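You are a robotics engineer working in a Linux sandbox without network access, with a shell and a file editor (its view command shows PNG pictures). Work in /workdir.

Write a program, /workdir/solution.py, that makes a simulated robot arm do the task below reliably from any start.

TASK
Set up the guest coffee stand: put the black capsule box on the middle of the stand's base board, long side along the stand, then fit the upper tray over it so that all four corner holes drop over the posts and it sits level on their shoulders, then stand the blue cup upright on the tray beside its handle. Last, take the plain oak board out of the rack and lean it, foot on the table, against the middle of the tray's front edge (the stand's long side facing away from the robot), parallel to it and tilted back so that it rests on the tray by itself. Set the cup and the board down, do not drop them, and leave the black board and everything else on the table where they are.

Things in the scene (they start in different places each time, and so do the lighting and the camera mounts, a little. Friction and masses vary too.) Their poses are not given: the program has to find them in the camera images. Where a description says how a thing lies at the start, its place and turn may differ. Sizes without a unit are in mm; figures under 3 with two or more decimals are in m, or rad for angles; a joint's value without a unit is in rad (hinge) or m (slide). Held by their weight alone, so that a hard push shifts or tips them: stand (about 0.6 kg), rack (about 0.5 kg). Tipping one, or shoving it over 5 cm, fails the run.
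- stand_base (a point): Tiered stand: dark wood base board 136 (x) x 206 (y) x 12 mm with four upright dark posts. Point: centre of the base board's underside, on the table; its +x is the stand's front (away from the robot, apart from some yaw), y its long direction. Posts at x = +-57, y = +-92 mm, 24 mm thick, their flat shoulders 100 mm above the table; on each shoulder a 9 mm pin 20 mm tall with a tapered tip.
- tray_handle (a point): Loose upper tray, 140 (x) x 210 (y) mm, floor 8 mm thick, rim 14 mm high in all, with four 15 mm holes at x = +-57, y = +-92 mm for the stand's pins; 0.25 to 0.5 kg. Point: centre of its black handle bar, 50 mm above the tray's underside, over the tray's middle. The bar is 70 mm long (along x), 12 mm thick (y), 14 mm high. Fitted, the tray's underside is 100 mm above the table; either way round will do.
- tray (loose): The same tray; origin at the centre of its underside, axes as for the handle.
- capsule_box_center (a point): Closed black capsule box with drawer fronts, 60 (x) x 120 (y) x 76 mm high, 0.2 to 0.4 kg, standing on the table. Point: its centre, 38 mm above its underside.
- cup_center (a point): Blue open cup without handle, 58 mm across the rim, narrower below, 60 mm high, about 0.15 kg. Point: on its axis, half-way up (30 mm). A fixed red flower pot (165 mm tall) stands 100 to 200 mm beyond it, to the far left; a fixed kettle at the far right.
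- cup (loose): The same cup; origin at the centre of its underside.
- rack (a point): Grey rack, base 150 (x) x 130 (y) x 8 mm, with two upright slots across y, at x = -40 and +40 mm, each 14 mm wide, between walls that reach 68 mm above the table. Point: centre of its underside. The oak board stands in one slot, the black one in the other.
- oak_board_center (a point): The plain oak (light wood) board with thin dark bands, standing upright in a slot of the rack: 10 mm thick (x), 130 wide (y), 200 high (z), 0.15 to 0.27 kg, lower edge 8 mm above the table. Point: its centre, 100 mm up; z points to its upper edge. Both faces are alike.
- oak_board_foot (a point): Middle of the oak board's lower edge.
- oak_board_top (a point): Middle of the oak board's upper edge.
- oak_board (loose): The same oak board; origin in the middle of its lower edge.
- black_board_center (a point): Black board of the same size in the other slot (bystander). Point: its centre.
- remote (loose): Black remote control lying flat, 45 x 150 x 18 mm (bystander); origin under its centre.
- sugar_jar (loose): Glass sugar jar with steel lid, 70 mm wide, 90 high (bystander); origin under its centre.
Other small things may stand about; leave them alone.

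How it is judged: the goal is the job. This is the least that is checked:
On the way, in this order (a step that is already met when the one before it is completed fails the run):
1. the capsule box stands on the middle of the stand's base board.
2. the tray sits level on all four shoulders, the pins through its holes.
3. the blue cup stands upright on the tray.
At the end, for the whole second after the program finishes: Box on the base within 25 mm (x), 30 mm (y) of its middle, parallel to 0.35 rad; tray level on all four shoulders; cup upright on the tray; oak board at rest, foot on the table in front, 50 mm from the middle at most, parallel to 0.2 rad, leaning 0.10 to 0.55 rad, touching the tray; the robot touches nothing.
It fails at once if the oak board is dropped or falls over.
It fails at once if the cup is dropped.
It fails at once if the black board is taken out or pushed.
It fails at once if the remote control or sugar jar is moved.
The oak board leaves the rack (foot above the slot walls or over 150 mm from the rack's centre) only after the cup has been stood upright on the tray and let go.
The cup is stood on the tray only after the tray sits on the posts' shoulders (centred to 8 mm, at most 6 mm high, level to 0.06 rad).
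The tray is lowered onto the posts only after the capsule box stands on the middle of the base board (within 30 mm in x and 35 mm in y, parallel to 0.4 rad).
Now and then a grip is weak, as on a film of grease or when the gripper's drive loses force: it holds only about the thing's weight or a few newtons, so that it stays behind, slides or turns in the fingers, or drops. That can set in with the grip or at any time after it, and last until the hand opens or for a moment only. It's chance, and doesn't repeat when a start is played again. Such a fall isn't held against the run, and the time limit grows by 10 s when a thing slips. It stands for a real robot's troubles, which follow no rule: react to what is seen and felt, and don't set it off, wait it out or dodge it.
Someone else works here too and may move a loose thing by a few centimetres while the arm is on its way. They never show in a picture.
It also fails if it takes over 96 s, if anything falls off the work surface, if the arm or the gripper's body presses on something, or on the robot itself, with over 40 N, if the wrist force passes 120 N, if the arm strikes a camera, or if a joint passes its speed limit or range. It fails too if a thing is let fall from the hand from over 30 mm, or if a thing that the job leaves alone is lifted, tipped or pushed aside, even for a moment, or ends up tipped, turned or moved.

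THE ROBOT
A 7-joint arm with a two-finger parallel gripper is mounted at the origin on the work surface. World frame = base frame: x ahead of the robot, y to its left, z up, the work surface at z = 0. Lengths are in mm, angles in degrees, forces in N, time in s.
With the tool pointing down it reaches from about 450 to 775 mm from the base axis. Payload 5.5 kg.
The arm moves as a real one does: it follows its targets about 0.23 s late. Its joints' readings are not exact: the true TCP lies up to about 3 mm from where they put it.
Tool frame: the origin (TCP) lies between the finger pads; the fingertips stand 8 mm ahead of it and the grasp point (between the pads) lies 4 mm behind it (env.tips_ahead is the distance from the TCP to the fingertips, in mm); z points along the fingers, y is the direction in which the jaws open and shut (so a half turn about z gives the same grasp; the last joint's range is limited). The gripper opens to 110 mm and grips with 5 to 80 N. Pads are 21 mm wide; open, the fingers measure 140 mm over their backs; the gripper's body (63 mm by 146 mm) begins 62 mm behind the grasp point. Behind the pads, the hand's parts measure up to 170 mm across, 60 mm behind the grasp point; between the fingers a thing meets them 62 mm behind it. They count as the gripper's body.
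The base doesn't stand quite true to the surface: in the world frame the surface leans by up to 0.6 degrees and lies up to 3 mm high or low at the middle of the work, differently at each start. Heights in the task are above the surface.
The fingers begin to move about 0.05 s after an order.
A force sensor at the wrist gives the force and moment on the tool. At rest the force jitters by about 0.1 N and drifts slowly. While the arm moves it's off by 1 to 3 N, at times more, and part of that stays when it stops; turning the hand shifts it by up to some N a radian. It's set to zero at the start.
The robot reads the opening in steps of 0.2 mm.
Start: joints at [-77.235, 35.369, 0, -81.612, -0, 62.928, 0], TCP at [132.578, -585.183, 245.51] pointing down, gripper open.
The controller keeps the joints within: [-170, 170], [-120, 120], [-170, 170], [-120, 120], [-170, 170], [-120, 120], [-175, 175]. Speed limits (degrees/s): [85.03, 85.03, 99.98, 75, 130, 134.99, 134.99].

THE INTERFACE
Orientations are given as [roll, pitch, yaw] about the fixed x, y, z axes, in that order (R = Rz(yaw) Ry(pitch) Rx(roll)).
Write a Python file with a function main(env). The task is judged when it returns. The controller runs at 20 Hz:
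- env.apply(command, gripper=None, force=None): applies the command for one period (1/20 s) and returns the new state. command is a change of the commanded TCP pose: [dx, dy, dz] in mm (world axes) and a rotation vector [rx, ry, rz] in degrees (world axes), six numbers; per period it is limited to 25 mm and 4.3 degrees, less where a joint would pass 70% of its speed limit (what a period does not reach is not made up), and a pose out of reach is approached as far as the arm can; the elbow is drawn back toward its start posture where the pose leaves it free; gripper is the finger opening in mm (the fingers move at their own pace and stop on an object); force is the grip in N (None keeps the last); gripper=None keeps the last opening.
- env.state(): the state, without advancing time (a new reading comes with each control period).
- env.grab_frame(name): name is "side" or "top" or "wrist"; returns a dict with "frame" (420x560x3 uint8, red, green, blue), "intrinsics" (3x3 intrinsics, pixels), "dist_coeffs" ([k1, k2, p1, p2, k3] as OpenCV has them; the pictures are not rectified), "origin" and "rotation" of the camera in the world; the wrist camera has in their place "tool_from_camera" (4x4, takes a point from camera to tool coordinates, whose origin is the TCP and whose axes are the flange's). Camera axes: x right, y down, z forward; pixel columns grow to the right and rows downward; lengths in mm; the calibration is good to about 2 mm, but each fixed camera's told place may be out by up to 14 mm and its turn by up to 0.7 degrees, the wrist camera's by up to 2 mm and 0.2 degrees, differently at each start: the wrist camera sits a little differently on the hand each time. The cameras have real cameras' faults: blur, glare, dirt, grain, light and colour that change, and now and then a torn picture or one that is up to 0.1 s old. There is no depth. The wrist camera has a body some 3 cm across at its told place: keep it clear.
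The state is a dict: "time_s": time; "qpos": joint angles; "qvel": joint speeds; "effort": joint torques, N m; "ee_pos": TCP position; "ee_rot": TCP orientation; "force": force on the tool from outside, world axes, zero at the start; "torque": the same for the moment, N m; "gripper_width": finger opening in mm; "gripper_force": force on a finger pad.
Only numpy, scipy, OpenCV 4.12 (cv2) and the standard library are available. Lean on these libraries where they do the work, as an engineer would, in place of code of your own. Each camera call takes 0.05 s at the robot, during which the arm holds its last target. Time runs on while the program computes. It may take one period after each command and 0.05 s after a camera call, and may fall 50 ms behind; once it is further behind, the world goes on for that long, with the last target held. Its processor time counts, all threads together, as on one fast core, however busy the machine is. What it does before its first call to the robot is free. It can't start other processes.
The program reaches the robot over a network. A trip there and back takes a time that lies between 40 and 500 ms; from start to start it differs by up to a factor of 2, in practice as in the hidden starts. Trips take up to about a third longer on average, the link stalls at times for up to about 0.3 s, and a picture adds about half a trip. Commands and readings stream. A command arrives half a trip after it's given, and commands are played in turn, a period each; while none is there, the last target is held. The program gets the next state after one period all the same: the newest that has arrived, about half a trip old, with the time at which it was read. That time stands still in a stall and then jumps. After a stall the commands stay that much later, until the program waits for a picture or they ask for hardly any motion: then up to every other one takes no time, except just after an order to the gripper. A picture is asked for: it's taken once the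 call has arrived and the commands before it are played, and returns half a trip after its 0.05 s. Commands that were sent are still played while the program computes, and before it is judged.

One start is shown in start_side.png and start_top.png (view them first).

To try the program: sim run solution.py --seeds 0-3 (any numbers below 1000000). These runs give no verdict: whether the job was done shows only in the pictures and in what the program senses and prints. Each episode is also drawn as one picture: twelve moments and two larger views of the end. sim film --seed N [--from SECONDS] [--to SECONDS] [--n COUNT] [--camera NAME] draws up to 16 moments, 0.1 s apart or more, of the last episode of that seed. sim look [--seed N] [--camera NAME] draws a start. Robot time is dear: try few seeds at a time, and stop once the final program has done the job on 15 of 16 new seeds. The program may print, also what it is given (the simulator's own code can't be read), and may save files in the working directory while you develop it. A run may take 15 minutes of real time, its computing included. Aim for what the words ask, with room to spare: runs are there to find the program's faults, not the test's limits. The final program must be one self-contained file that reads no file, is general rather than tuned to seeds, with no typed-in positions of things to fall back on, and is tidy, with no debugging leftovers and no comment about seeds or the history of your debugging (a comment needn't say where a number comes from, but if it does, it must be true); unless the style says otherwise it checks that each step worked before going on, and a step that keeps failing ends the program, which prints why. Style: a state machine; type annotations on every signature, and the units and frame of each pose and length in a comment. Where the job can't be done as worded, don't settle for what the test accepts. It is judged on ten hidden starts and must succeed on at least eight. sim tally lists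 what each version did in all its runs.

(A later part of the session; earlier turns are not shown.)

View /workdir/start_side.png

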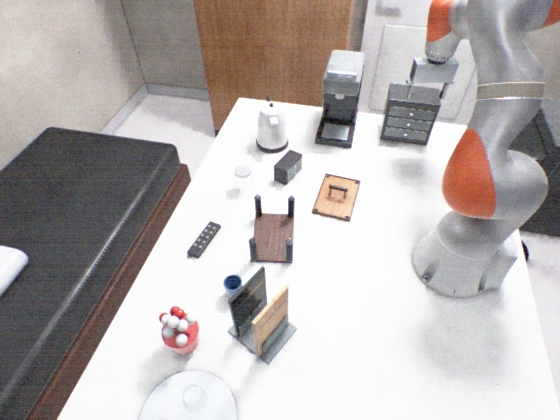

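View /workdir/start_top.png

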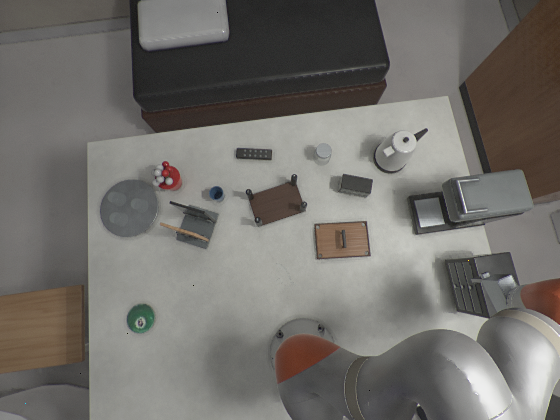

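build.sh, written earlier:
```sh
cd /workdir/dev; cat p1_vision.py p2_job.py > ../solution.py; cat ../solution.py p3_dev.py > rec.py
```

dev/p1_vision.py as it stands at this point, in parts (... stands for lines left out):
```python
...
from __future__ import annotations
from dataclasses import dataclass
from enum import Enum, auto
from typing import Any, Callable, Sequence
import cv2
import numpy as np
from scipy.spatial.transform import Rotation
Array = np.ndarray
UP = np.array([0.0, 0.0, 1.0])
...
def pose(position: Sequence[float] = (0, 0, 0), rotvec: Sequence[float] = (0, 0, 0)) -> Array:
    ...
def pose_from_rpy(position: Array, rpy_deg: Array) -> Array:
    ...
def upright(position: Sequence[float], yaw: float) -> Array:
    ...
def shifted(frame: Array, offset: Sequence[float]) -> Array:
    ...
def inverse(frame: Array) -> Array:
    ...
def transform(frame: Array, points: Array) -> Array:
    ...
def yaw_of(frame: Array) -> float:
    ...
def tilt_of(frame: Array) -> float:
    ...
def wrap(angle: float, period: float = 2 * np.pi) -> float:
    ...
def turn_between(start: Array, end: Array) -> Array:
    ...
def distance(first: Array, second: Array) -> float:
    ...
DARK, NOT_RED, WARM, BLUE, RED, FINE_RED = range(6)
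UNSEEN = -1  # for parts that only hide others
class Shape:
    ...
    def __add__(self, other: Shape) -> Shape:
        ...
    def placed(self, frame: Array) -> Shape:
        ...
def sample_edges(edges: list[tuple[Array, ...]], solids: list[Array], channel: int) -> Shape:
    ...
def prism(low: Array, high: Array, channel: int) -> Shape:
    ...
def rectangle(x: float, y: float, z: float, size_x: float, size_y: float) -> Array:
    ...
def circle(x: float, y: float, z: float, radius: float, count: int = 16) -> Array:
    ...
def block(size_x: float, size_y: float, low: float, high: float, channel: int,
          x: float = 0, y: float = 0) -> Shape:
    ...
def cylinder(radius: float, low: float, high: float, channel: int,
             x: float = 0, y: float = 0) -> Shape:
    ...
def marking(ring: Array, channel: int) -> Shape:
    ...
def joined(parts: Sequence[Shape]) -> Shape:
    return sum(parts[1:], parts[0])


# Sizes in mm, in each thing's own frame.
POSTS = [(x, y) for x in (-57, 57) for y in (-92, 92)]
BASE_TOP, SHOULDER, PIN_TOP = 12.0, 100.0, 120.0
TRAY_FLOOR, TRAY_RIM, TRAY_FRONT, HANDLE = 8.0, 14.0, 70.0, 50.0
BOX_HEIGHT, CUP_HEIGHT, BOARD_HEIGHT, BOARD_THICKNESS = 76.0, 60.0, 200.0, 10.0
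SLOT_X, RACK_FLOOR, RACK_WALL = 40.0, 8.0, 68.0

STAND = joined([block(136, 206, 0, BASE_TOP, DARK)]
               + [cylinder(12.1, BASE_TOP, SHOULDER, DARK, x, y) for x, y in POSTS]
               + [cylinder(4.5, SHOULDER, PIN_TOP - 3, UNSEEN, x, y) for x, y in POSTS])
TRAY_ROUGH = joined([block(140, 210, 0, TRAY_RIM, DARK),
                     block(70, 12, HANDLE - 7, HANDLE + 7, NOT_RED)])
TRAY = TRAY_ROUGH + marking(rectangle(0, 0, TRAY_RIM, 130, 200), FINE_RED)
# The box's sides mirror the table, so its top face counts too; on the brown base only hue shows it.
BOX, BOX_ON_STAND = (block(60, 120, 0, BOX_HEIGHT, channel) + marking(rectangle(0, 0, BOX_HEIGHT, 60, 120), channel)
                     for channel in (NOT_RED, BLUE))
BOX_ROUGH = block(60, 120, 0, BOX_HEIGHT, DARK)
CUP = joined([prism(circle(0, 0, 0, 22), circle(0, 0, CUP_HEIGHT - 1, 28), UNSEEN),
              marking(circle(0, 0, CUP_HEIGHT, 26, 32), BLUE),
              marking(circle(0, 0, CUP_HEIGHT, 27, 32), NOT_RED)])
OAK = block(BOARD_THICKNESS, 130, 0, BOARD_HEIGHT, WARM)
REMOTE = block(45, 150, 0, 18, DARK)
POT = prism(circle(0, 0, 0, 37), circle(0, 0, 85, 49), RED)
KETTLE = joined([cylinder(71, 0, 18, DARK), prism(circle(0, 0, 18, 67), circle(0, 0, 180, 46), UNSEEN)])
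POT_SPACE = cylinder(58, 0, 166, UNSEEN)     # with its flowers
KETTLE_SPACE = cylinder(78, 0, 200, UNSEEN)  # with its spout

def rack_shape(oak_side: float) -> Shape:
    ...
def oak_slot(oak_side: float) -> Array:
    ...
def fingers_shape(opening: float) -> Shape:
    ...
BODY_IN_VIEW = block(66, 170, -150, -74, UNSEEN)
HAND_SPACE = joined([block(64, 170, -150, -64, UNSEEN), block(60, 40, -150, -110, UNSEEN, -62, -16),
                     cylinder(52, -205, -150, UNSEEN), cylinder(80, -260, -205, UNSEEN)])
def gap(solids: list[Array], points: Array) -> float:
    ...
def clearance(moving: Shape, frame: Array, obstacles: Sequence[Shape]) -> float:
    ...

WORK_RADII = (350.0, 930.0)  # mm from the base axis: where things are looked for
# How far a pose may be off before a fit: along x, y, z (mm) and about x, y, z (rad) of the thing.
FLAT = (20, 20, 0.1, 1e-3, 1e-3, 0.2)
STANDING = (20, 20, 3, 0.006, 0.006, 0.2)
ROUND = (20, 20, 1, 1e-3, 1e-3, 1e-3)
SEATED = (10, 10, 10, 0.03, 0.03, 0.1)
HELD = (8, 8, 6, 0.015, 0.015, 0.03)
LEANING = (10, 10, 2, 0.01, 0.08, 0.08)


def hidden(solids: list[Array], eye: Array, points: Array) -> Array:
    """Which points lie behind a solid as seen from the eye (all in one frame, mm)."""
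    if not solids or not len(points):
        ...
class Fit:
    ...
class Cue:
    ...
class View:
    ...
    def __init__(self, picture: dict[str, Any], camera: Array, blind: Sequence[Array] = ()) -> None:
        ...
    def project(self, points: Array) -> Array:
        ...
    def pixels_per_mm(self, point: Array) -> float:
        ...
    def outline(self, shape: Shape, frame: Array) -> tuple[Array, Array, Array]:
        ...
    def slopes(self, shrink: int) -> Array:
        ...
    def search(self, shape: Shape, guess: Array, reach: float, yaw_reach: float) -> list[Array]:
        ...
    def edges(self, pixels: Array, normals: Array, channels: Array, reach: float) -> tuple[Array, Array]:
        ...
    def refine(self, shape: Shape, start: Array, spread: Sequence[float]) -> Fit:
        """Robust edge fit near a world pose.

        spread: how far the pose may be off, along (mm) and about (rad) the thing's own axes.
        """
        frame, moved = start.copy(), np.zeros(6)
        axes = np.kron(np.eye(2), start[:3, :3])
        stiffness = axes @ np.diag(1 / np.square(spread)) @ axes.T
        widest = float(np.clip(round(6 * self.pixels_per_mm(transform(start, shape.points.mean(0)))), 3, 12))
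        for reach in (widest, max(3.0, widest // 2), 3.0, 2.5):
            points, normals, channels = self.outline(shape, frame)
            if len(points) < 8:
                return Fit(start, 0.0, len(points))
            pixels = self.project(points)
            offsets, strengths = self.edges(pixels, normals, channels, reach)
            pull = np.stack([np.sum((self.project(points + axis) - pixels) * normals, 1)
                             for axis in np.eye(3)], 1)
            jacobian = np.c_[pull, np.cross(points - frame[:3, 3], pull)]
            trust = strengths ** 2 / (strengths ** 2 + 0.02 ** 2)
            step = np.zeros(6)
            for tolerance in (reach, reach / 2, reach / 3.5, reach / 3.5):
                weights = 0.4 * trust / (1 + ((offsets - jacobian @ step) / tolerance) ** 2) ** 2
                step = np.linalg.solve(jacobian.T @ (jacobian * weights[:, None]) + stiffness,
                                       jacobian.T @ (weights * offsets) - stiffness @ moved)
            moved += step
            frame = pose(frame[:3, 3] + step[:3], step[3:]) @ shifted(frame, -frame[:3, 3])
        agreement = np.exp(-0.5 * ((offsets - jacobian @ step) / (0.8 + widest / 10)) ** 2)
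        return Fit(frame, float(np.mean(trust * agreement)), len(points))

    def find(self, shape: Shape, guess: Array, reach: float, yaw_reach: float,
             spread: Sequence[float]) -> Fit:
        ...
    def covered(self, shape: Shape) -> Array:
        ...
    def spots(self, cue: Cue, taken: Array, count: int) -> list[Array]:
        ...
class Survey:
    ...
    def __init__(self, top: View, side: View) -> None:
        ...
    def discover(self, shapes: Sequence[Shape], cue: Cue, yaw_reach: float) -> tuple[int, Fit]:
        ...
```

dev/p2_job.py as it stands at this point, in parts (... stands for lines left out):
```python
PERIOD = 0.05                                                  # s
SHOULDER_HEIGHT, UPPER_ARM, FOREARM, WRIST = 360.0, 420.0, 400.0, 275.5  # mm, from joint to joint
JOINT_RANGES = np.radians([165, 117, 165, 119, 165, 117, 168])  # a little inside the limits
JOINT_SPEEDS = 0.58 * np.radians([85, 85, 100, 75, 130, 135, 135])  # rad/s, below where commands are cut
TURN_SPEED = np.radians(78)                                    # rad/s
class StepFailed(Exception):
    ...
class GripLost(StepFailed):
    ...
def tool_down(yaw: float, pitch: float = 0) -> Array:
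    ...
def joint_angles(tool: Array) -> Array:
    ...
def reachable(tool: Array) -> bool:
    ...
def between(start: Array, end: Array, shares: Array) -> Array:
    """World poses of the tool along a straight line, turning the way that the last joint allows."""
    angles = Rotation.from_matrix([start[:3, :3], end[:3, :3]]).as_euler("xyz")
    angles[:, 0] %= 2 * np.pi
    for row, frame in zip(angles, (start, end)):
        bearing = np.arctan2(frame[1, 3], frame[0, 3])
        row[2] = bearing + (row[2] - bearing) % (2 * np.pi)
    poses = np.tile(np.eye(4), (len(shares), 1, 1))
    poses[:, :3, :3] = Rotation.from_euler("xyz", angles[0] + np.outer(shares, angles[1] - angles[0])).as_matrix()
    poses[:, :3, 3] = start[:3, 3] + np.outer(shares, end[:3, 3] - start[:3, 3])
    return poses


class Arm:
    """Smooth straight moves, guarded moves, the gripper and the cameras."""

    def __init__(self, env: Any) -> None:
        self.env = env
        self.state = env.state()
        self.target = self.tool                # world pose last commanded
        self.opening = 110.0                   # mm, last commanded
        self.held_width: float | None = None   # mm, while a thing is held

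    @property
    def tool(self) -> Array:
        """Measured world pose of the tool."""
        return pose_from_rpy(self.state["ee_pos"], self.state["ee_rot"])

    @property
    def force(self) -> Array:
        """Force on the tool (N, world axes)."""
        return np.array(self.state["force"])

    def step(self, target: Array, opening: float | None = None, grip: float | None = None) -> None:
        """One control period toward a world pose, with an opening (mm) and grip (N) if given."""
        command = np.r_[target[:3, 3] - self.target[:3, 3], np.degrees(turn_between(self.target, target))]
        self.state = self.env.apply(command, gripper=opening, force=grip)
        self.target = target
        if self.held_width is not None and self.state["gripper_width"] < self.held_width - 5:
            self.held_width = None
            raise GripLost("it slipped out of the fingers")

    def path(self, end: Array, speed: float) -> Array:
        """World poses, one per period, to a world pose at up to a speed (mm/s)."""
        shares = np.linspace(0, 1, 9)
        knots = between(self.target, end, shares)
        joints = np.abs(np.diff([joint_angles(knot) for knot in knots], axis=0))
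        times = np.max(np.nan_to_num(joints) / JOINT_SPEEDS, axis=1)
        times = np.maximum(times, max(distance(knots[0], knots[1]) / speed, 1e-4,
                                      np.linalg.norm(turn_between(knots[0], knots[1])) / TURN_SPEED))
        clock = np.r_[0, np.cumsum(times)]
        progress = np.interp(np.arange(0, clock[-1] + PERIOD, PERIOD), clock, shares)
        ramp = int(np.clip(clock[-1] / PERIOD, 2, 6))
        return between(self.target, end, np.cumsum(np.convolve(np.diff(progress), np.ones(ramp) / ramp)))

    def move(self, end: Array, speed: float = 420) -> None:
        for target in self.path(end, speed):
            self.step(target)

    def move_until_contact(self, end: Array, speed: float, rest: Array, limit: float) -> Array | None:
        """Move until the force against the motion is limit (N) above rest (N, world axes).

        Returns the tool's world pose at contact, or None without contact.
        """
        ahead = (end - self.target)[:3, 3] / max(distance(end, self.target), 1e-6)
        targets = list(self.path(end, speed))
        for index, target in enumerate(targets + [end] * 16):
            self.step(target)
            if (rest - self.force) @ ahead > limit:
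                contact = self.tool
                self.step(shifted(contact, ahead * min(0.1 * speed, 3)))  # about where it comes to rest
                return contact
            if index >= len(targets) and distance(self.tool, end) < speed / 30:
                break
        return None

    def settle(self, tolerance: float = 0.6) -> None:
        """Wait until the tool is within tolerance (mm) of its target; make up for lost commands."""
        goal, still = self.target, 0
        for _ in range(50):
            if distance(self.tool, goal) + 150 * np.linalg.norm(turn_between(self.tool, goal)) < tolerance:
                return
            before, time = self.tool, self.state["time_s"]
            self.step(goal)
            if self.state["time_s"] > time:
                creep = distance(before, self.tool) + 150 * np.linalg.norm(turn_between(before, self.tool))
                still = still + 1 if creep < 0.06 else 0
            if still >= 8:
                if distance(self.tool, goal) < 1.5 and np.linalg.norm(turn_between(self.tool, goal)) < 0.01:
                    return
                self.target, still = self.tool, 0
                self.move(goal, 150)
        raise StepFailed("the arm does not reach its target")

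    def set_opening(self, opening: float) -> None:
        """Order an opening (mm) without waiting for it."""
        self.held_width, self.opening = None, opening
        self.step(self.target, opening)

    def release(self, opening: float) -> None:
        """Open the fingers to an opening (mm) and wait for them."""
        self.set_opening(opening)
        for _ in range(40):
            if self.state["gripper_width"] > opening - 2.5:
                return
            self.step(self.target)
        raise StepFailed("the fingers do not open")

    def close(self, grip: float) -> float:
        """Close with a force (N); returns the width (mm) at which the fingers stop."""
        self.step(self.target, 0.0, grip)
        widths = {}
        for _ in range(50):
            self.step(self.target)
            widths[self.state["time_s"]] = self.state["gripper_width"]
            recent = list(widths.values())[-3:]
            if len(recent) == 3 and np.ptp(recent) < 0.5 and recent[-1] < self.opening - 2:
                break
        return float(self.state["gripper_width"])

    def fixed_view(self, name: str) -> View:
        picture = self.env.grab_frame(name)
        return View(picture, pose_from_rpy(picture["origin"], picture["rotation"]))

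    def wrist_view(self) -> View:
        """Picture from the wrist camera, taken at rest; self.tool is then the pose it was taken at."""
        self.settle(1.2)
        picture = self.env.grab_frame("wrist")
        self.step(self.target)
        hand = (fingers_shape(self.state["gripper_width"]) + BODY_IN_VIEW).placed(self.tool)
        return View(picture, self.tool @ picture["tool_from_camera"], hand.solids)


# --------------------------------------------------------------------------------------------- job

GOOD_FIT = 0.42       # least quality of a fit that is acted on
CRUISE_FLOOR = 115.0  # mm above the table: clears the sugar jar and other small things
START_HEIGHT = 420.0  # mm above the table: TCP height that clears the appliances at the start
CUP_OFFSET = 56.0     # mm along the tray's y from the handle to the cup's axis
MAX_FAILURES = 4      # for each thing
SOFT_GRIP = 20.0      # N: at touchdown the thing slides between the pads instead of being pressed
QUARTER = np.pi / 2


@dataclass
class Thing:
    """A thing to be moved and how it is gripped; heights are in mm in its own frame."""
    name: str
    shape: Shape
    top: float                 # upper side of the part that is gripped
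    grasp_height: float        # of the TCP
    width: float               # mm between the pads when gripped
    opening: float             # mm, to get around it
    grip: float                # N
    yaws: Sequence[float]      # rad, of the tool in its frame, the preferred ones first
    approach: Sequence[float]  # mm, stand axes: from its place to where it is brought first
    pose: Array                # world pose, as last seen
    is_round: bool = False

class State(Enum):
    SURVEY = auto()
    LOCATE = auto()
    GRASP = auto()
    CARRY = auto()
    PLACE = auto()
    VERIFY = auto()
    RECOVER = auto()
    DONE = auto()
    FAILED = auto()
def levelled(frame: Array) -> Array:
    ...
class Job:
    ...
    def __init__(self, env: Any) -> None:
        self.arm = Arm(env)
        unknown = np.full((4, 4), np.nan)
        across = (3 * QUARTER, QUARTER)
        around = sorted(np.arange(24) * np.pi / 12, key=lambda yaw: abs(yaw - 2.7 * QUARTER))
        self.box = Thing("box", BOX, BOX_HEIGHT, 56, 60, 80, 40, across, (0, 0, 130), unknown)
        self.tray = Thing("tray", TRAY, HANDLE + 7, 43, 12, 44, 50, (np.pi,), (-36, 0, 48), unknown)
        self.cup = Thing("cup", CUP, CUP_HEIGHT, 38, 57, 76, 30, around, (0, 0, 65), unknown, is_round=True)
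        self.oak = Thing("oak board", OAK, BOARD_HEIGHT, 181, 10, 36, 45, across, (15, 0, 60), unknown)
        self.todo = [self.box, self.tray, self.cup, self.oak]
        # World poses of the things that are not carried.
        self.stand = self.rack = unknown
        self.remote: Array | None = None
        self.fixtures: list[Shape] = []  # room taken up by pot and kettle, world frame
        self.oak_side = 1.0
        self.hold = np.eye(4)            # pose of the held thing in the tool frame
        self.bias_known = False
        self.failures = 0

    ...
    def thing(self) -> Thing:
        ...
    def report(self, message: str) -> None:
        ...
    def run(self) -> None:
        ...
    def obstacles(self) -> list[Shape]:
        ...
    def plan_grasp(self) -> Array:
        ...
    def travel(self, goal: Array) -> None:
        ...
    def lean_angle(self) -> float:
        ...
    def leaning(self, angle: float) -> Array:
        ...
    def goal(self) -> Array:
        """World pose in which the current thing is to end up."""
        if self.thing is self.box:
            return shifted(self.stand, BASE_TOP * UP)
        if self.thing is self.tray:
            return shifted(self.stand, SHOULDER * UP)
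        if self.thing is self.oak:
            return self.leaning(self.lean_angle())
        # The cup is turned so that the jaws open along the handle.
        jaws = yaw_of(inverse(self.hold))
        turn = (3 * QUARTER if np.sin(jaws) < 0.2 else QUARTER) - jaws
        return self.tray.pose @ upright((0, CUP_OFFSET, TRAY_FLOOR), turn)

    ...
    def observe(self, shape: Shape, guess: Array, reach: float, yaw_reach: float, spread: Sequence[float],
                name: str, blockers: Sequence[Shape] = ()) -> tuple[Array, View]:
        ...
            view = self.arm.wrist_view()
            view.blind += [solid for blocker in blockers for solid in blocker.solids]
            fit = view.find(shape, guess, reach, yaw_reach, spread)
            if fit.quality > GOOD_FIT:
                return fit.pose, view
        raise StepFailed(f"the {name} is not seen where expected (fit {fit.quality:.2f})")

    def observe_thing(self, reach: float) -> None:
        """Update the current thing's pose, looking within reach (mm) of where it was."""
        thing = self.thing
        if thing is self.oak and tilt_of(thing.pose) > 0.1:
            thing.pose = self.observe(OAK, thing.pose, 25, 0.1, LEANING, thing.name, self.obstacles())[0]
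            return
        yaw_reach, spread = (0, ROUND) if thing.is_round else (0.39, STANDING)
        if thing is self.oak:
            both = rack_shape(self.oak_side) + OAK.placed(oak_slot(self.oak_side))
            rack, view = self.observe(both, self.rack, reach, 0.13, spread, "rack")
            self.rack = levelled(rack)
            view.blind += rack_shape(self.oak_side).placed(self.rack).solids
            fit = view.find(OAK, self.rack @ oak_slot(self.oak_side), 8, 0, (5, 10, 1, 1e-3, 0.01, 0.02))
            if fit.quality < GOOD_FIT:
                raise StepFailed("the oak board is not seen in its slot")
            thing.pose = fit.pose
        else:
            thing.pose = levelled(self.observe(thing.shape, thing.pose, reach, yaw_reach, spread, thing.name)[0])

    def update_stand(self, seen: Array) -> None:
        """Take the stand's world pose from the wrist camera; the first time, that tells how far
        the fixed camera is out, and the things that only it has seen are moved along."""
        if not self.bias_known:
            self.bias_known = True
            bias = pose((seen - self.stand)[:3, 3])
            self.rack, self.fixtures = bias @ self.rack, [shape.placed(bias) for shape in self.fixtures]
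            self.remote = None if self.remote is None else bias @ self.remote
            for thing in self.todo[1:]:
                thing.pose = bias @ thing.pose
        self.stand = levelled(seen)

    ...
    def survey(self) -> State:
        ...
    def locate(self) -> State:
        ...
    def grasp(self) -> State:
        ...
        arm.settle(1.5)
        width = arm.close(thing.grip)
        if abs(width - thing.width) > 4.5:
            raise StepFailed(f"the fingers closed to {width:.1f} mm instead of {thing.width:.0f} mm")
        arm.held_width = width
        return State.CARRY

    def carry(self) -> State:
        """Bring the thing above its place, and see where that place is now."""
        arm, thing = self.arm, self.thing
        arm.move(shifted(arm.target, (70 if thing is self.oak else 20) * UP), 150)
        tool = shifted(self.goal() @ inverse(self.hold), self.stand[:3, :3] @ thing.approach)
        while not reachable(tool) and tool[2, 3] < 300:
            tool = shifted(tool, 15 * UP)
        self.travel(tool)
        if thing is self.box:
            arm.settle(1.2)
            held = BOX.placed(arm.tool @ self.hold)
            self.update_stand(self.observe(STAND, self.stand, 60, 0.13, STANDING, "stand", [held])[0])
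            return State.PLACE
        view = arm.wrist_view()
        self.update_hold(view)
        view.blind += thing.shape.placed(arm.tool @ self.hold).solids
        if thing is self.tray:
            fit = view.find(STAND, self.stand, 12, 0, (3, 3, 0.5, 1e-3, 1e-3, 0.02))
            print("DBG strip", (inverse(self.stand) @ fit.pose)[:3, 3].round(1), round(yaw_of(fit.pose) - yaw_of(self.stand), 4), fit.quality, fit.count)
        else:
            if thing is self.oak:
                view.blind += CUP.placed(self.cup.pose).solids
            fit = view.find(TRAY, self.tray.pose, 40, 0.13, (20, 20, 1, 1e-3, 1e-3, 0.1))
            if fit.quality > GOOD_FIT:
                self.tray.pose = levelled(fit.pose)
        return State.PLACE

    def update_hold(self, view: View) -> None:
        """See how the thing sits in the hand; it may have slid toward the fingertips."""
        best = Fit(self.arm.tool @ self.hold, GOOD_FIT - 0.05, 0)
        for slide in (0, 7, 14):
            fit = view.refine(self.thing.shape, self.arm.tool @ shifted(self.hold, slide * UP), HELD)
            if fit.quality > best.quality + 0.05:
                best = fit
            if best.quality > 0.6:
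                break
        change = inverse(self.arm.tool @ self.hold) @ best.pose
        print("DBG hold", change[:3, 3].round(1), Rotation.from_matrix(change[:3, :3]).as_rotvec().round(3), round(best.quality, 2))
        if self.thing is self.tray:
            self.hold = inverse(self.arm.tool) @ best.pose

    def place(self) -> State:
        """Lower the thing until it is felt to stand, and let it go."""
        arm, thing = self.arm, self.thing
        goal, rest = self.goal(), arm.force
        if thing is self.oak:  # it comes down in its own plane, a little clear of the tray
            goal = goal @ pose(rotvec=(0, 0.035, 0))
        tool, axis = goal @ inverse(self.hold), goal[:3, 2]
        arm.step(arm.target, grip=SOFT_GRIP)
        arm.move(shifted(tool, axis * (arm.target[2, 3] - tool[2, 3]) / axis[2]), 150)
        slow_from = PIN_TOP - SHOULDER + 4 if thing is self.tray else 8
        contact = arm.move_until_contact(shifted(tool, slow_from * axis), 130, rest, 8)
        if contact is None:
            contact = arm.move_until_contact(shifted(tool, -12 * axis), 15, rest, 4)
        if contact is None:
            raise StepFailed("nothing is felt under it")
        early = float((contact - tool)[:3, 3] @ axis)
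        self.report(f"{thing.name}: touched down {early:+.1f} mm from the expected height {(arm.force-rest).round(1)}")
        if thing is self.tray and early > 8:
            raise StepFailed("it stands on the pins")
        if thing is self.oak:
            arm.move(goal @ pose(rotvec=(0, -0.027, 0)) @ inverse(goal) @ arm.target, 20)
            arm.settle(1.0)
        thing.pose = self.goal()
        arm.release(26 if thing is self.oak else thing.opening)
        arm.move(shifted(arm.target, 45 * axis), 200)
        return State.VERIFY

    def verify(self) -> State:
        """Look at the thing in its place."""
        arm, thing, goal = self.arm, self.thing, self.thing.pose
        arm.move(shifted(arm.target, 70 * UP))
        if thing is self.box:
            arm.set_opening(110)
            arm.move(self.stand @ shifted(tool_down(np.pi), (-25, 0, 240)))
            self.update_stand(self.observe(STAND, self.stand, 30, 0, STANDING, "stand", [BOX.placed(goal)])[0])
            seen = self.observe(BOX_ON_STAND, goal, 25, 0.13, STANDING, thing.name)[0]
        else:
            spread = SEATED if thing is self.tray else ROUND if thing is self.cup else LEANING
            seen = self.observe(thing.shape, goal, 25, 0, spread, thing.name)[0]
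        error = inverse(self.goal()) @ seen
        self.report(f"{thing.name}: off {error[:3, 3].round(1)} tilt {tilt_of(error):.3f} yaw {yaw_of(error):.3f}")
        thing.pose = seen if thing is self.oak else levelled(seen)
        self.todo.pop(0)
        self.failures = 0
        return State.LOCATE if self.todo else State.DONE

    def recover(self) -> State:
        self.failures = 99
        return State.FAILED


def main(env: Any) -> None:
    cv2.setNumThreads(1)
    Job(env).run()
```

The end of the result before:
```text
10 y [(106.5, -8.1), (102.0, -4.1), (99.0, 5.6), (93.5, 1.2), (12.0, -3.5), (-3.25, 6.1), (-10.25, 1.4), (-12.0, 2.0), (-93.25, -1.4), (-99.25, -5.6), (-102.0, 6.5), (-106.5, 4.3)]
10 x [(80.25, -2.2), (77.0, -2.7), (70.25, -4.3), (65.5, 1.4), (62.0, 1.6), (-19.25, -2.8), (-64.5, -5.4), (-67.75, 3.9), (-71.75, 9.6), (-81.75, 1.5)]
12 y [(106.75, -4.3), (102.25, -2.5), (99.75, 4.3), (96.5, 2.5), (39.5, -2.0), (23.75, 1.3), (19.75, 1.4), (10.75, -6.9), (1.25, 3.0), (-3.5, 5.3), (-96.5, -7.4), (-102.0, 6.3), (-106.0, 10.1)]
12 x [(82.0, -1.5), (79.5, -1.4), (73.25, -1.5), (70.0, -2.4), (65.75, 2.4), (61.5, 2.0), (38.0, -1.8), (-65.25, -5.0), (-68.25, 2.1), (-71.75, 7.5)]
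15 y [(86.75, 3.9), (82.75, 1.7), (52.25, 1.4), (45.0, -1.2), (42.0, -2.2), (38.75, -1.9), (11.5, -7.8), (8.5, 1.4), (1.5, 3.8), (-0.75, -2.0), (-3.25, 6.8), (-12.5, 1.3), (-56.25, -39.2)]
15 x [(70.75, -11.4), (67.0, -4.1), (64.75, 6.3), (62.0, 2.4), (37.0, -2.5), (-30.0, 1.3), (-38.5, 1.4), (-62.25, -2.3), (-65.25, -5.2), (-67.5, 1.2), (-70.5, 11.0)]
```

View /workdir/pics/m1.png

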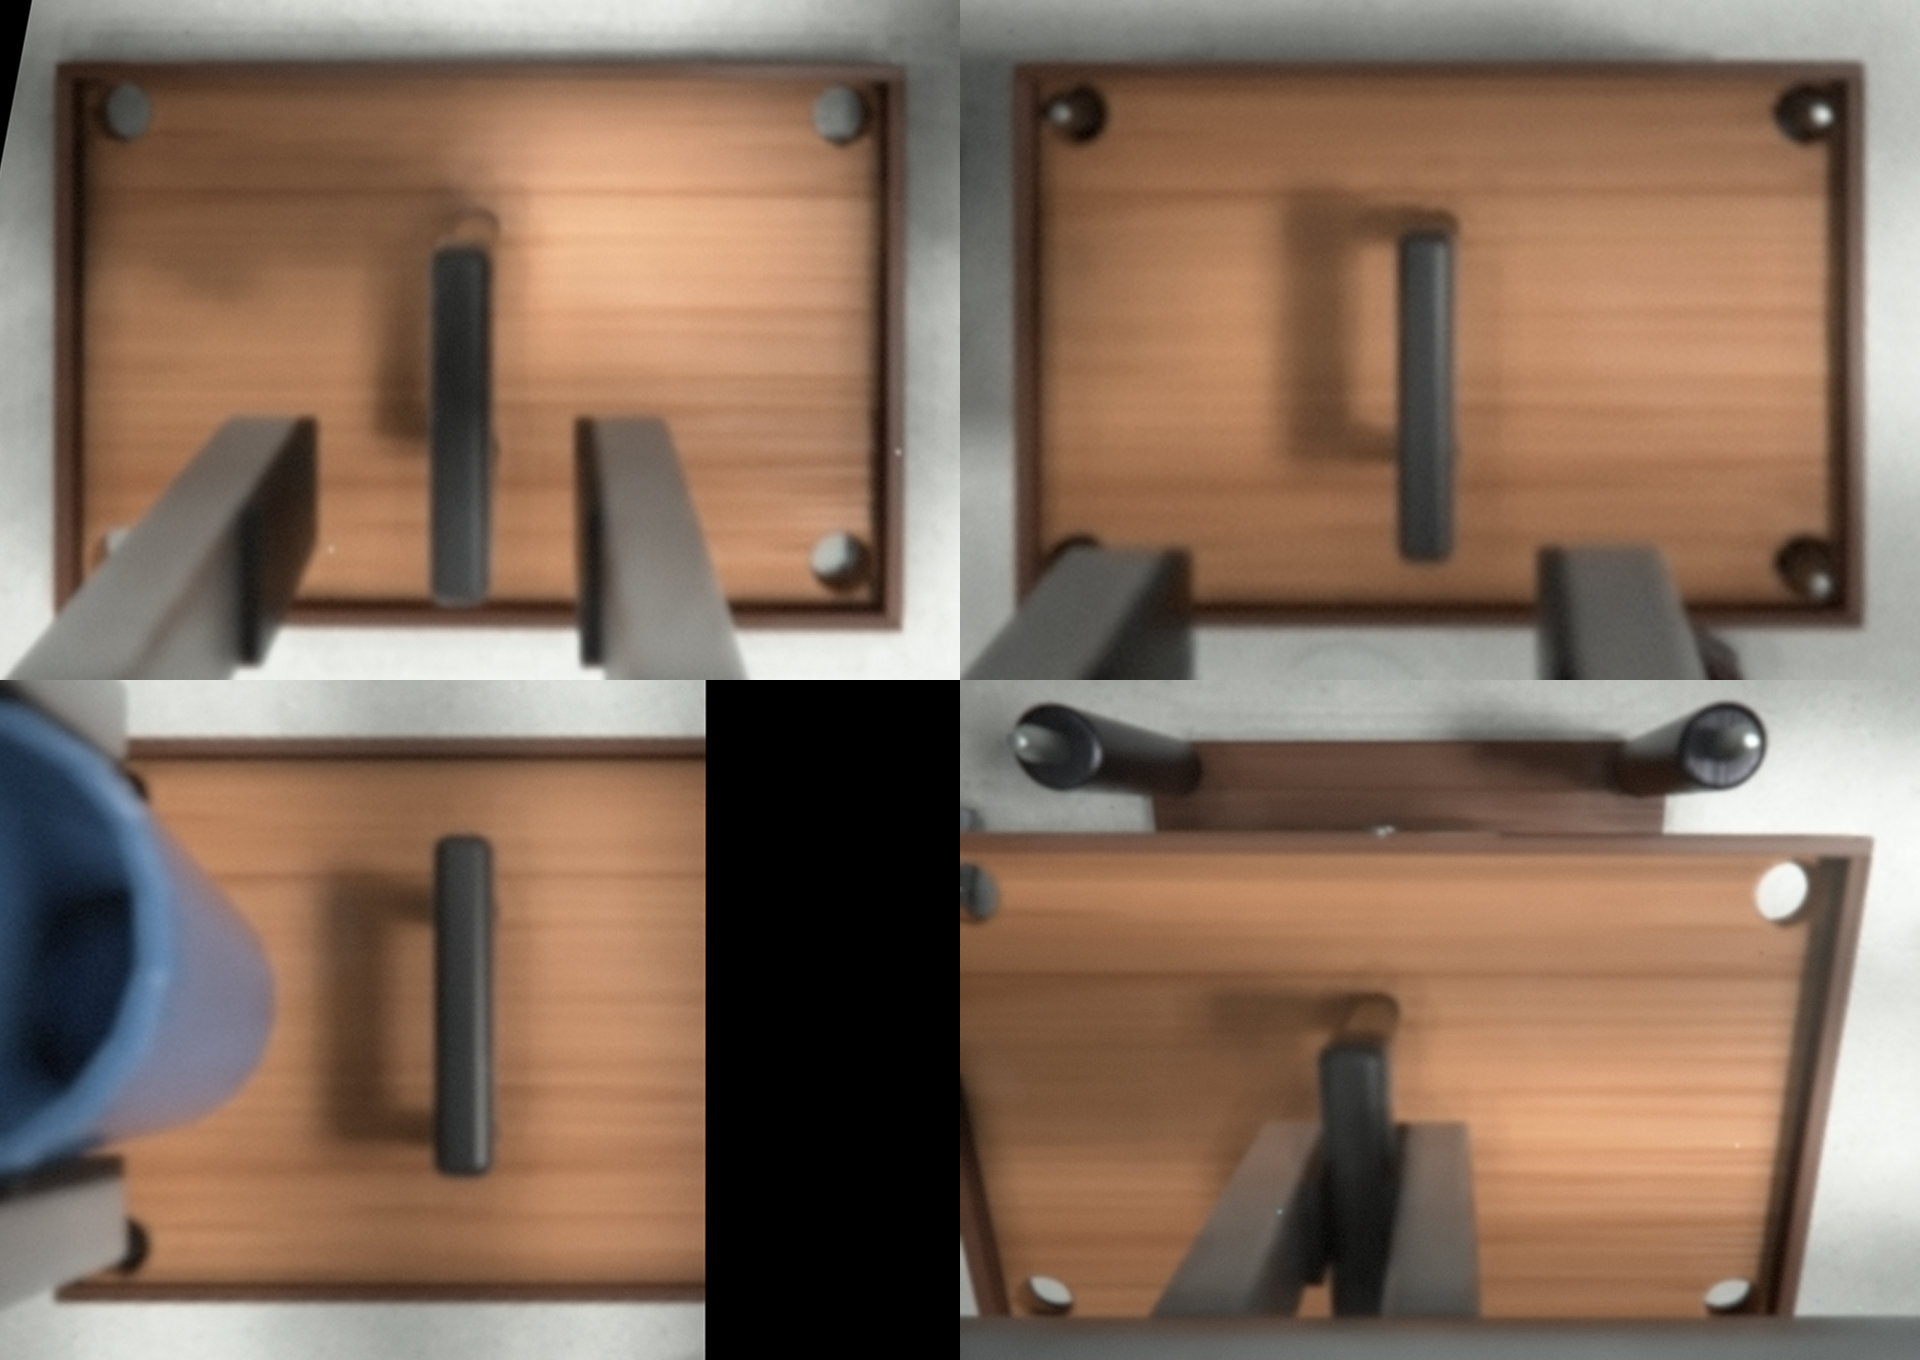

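```bash
cd /workdir/dev; python3 - <<'E'
s=open('p1_vision.py').read()
a=s.index("TRAY = TRAY_ROUGH"); b=s.index("OAK = block")
s=s[:a]+'''TRAY = joined([block(140, 210, 0, TRAY_FLOOR, UNSEEN), block(70, 12, HANDLE - 7, HANDLE + 7, UNSEEN),
               marking(rectangle(0, 0, TRAY_RIM, 140, 210), DARK),
               marking(rectangle(0, 0, TRAY_FLOOR, 132, 202), FINE_RED),
               marking(rectangle(0, 0, HANDLE + 6, 70, 12), NOT_RED)])
BOX_ROUGH = block(60, 120, 0, BOX_HEIGHT, DARK)
# From close by the box's sides mirror the table, so only its top counts; on the brown base, its hue.
BOX, BOX_ON_STAND = (block(60, 120, 0, BOX_HEIGHT, UNSEEN) + marking(rectangle(0, 0, BOX_HEIGHT, 60, 120), channel)
                     for channel in (NOT_RED, BLUE))
CUP_BODY = prism(circle(0, 0, 0, 22), circle(0, 0, CUP_HEIGHT - 1, 28), UNSEEN)
CUP, CUP_ON_TRAY = (CUP_BODY + marking(circle(0, 0, CUP_HEIGHT, radius, 32), BLUE)
                    + marking(circle(0, 0, CUP_HEIGHT, radius, 32), NOT_RED) for radius in (26.8, 29))
'''+s[b:]
s=s.replace('''        widest = float(np.clip(round(6 * self.pixels_per_mm(transform(start, shape.points.mean(0)))), 3, 12))
        for reach in (widest, max(3.0, widest // 2), 3.0, 2.5):
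''','''        scale = self.pixels_per_mm(transform(start, shape.points.mean(0)))
        for reach in np.clip(np.round(np.array([6, 3.5, 2, 2]) * scale), 3, 14):  # pixels
''').replace("(0.8 + widest / 10)","(0.8 + 0.9 * scale)")
s=s.replace("HELD = (8, 8, 6, 0.015, 0.015, 0.03)","HELD = (8, 3, 8, 0.002, 0.02, 0.01)")
open('p1_vision.py','w').write(s)

s=open('p2_job.py').read()
a=s.index("        # The cup is turned"); b=s.index("    # Seeing")
s=s[:a]+'''        # The cup is turned so that the jaws open along the handle, whichever way is nearer.
        last_joint = joint_angles(self.arm.target)[6]
        options = [self.tray.pose @ upright((0, CUP_OFFSET, TRAY_FLOOR), yaw - yaw_of(inverse(self.hold)))
                   for yaw in (QUARTER, 3 * QUARTER)]
        return min(options, key=lambda cup: abs(joint_angles(cup @ inverse(self.hold))[6] - last_joint))

    def misplacement(self) -> str:
        """What is wrong with the current thing's pose, as last seen; empty if it is in place."""
        thing, frame = self.thing, self.tray.pose if self.thing is self.cup else self.stand
        local = inverse(frame) @ thing.pose
        (x, y, z), yaw, tilt = local[:3, 3], wrap(yaw_of(local), np.pi), tilt_of(local)
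        if thing is self.box:
            good = abs(x) < 15 and abs(y) < 18 and abs(yaw) < 0.2 and z > BASE_TOP / 2
        elif thing is self.tray:
            good = np.hypot(x, y) < 8 and abs(z - SHOULDER) < 10 and tilt < 0.05
        elif thing is self.cup:
            good = abs(x) < 30 and 36 < abs(y) < 76 and z > 0
        else:
            clear = x - BOARD_THICKNESS / 2 - TRAY_FRONT - (SHOULDER + TRAY_RIM) * np.tan(tilt)
            good = abs(y) < 30 and abs(yaw) < 0.15 and 0.13 < tilt < 0.5 and abs(clear) < 15
        print("DBG at", thing.name, local[:3, 3].round(1), round(yaw, 3), round(tilt, 3))
        return "" if good else f"it is at ({x:.0f}, {y:.0f}, {z:.0f}) mm, yaw {yaw:.2f}, tilt {tilt:.2f}"

'''+s[b:]
a=s.index("    def observe_thing"); b=s.index("    def update_stand")
s=s[:a]+'''    def observe_thing(self, reach: float, yaw_reach: float = 0.39) -> None:
        """Update the current thing's pose, looking within reach (mm, rad) of where it was."""
        thing, height = self.thing, (inverse(self.stand) @ self.thing.pose)[2, 3]
        if thing is self.oak and tilt_of(thing.pose) < 0.1:
            self.observe_rack(reach)
        elif thing is self.oak:
            thing.pose = self.observe(OAK, thing.pose, reach, 0, LEANING, thing.name, self.obstacles())[0]
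        elif thing is self.tray and height > SHOULDER / 2:
            thing.pose = self.observe(TRAY, thing.pose, reach, 0.13, SEATED, thing.name)[0]
        elif thing is self.cup:
            shape = CUP_ON_TRAY if height > SHOULDER / 2 else CUP
            thing.pose = levelled(self.observe(shape, thing.pose, reach, 0, ROUND, thing.name)[0])
        else:
            shape = BOX_ON_STAND if thing is self.box and self.is_over_stand(thing.pose) else thing.shape
            thing.pose = levelled(self.observe(shape, thing.pose, reach, yaw_reach, STANDING, thing.name)[0])

    def observe_rack(self, reach: float) -> None:
        """Update the poses of the rack and of the oak board, which has some play in its slot."""
        rack, slot = rack_shape(self.oak_side), oak_slot(self.oak_side)
        seen, view = self.observe(rack + OAK.placed(slot), self.rack, reach, 0.13, STANDING, "rack")
        self.rack = levelled(seen)
        view.blind += rack.placed(self.rack).solids
        fit = view.find(OAK, self.rack @ slot, 8, 0, (5, 10, 1, 1e-3, 0.01, 0.02))
        if fit.quality < GOOD_FIT:
            raise StepFailed("the oak board is not seen in its slot")
        self.oak.pose = fit.pose

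    def is_over_stand(self, frame: Array) -> bool:
        x, y = (inverse(self.stand) @ frame)[:2, 3]
        return abs(x) < 60 and abs(y) < 95

'''+s[b:]
s=s.replace("GOOD_FIT = 0.42 ","GOOD_FIT = 0.38 ")
a=s.index("    def carry(self)"); b=s.index("def main(")
s=s[:a]+'''    def carry(self) -> State:
        """Bring the thing above its place, and see where that place is now."""
        arm, thing = self.arm, self.thing
        arm.move(shifted(arm.target, (70 if thing is self.oak else 25) * UP), 150)
        for share in (1, 0.5, 0):
            above = shifted(self.goal(), self.stand[:3, :3] @ (np.array(thing.approach) * (share, share, 1)))
            if clearance(thing.shape, above, self.obstacles()) > 6:
                break
        tool = above @ inverse(self.hold)
        while not reachable(tool) and tool[2, 3] < 300:
            tool = shifted(tool, 15 * UP)
        self.travel(tool)
        if thing is self.box:
            held = BOX.placed(tool @ self.hold)
            self.update_stand(self.observe(STAND, self.stand, 60, 0.13, STANDING, "stand", [held])[0])
            return State.PLACE
        view = arm.wrist_view()
        if thing is self.tray:
            self.update_hold(view)
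        view.blind += thing.shape.placed(arm.tool @ self.hold).solids
        # The thing hides much of its place; if too much, the last sight of that place stands.
        if thing is self.tray:
            fit = view.find(STAND, self.stand, 35, 0.13, (10, 10, 0.3, 1e-3, 1e-3, 0.05))
            print("DBG strip", (inverse(self.stand) @ fit.pose)[:3, 3].round(1), round(yaw_of(fit.pose) - yaw_of(self.stand), 4), fit.count)
            if fit.quality > 0.55 and fit.count > 60:
                self.update_stand(fit.pose)
        else:
            if thing is self.oak:
                view.blind += CUP.placed(self.cup.pose).solids
            fit = view.find(TRAY, self.tray.pose, 35, 0.13, (10, 10, 0.5, 1e-3, 1e-3, 0.05))
            if fit.quality > 0.55 and fit.count > 60:
                self.tray.pose = levelled(fit.pose)
        return State.PLACE

    def update_hold(self, view: View) -> None:
        """See how the tray sits in the hand; it may have slid toward the fingertips."""
        best = Fit(self.arm.tool @ self.hold, GOOD_FIT, 0)
        for slide in (0, 7, 14):
            fit = view.refine(TRAY, self.arm.tool @ shifted(self.hold, slide * UP), HELD)
            if fit.quality > best.quality + 0.03:
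                best = fit
        change = inverse(self.arm.tool @ self.hold) @ best.pose
        print("DBG hold", change[:3, 3].round(1), Rotation.from_matrix(change[:3, :3]).as_rotvec().round(3), round(best.quality, 2))
        self.hold = inverse(self.arm.tool) @ best.pose

    def place(self) -> State:
        """Lower the thing until it is felt to stand, and let it go."""
        arm, thing = self.arm, self.thing
        goal, rest = self.goal(), arm.force
        if thing is self.oak:  # it comes down in its own plane, a little clear of the tray
            goal = goal @ pose(rotvec=(0, 0.035, 0))
        if thing is self.tray:
            goal = shifted(goal, self.nudge)
        tool, axis = goal @ inverse(self.hold), goal[:3, 2]
        arm.step(arm.target, grip=SOFT_GRIP)
        arm.move(shifted(tool, axis * (arm.target[2, 3] - tool[2, 3]) / axis[2]), 150)
        slow_from = PIN_TOP - SHOULDER + 5 if thing is self.tray else 8
        contact = arm.move_until_contact(shifted(tool, slow_from * axis), 130, rest, 8)
        if contact is None:
            contact = arm.move_until_contact(shifted(tool, -14 * axis), 16, rest, 4)
        if contact is None:
            raise StepFailed("nothing is felt under it")
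        early = float((contact - tool)[:3, 3] @ axis)
        self.report(f"{thing.name}: touched down {early:+.1f} mm from the expected height")
        if thing is self.tray and early > 9:
            push = (arm.force - rest) * (1, 1, 0)  # a tapered pin pushes the tray the way it should go
            self.nudge = self.nudge + 2.5 * push / max(np.linalg.norm(push), 3.0)
            raise StepFailed("it stands on the pins")
        if thing is self.oak:
            arm.move(goal @ pose(rotvec=(0, -0.027, 0)) @ inverse(goal) @ arm.target, 20)
            arm.settle(1.0)
        thing.pose = self.goal()
        arm.release(26 if thing is self.oak else thing.opening)
        arm.move(shifted(arm.target, 45 * axis), 200)
        return State.VERIFY

    def verify(self) -> State:
        """Look at the thing in its place before going on to the next."""
        arm, thing = self.arm, self.thing
        arm.move(shifted(arm.target, 70 * UP))
        if thing is self.box:
            arm.set_opening(110)
            arm.move(self.stand @ shifted(tool_down(np.pi), (-25, 0, 240)))
            self.update_stand(self.observe(STAND, self.stand, 30, 0, STANDING, "stand", [BOX.placed(thing.pose)])[0])
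        self.observe_thing(25, 0.13)
        if fault := self.misplacement():
            raise StepFailed(fault)
        self.report(f"{thing.name}: in place")
        if thing is self.tray:
            thing.pose = levelled(thing.pose)
        self.todo.pop(0)
        self.failures = 0
        return State.LOCATE if self.todo else State.DONE

    def recover(self) -> State:
        self.failures = 99
        return State.FAILED


'''+s[b:]
s=s.replace("        self.bias_known = False\n","        self.nudge = np.zeros(3)         # mm, world axes: correction felt when the tray met the pins\n        self.bias_known = False\n")
s=s.replace("    is_round: bool = False\n","").replace(", is_round=True","")
open('p2_job.py','w').write(s)
E
sh build.sh; cd ..; sim run dev/rec.py --seeds 1,7,11
```

```text
seed 1: ran (50.48 s, 0.96 s of it while the program computed)
  peaks (forces smoothed over 0.04 s; joint_speed as a share of its limit): {'wrist_N': 29.52, 'joint_speed': 0.54}
  printed:
     15.3 s  box: touched down -1.4 mm from the expected height
    DBG at box [-2.6 -0.2 12.9] -0.006 0.0
     18.9 s  box: in place
    DBG hold [-0.2  0.2 -2.4] [-0.     0.004  0.001] 0.71
    DBG strip [-0.8  1.  -0. ] -0.006 123
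     30.3 s  tray: touched down -0.1 mm from the expected height
    DBG at tray [1.000e-01 2.100e+00 1.028e+02] 0.005 0.012
     32.2 s  tray: in place
     42.6 s  cup: touched down +0.5 mm from the expected height
    DBG at cup [ 1.1 58.3  8.2] 1.309 0.0
     44.7 s  cup: in place
     49.1 s  oak board: GRASP failed: the oak board is not seen in its slot
     49.1 s  giving up: the oak board step failed 99 times
    cpu 3.0 BOX:0.91 BOX:0.93 STAND:0.78 STAND:0.76 BOX_ON_STAND:0.46 TRAY:0.71 TRAY:0.77 TRAY:0.71 TRAY:0.71 TRAY:0.65 STAND:0.72 TRAY:0.70 CUP:0.71 CUP:0.71 TRAY:0.65 CUP_ON_TRAY:0.64 RACK:0.62 OAK:0.43 RACK:0.58 OAK:0.32
    /workdir/data/run_297405.pkl
seed 7: ran (60.42 s, 0.42 s of it while the program computed)
  peaks (forces smoothed over 0.04 s; joint_speed as a share of its limit): {'wrist_N': 35.18, 'joint_speed': 0.55}
  printed:
     14.0 s  box: touched down -0.9 mm from the expected height
    DBG at box [ 4.5 -0.3 15.1] 0.008 0.0
     18.2 s  box: in place
    DBG hold [-0.4  0.4 -0.8] [-0.001 -0.003 -0.003] 0.59
    DBG strip [-0.1  0.6  0. ] -0.0034 123
     30.0 s  tray: touched down +1.6 mm from the expected height
    DBG at tray [  0.3   1.3 103.4] 0.007 0.015
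     31.9 s  tray: in place
     42.1 s  cup: touched down -3.1 mm from the expected height
    DBG at cup [ 0.3 59.2  8. ] 1.047 0.0
     44.1 s  cup: in place
     55.8 s  oak board: touched down +4.8 mm from the expected height
     59.0 s  oak board: VERIFY failed: the oak board is not seen where expected (fit 0.34)
     59.0 s  giving up: the oak board step failed 99 times
    cpu 3.1 BOX:0.80 BOX:0.93 STAND:0.80 STAND:0.79 BOX_ON_STAND:0.43 TRAY:0.71 TRAY:0.71 TRAY:0.59 TRAY:0.59 TRAY:0.45 STAND:0.77 TRAY:0.70 CUP:0.72 CUP:0.64 TRAY:0.51 CUP_ON_TRAY:0.41 RACK:0.60 OAK:0.59 RACK:0.62 OAK:0.52 TRAY:0.52 OAK:0.34 OAK:0.33 OAK:0.34
    /workdir/data/run_275774.pkl
seed 11: ran (21.26 s, 1.28 s of it while the program computed)
  peaks (forces smoothed over 0.04 s; joint_speed as a share of its limit): {'wrist_N': 31.55, 'joint_speed': 0.55}
  printed:
     15.5 s  box: touched down -1.0 mm from the expected height
     19.9 s  box: VERIFY failed: the box is not seen where expected (fit 0.30)
     19.9 s  giving up: the box step failed 99 times
    cpu 3.1 BOX:0.77 BOX:0.90 STAND:0.58 STAND:0.73 BOX_ON_STAND:0.31 BOX_ON_STAND:0.31 BOX_ON_STAND:0.30
    /workdir/data/run_288646.pkl
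seed 1 drawn, picture: /workdir/pics/film_30_1.png
seed 7 drawn, picture: /workdir/pics/film_30_7.png
seed 11 drawn, picture: /workdir/pics/film_30_11.png
3 run
```

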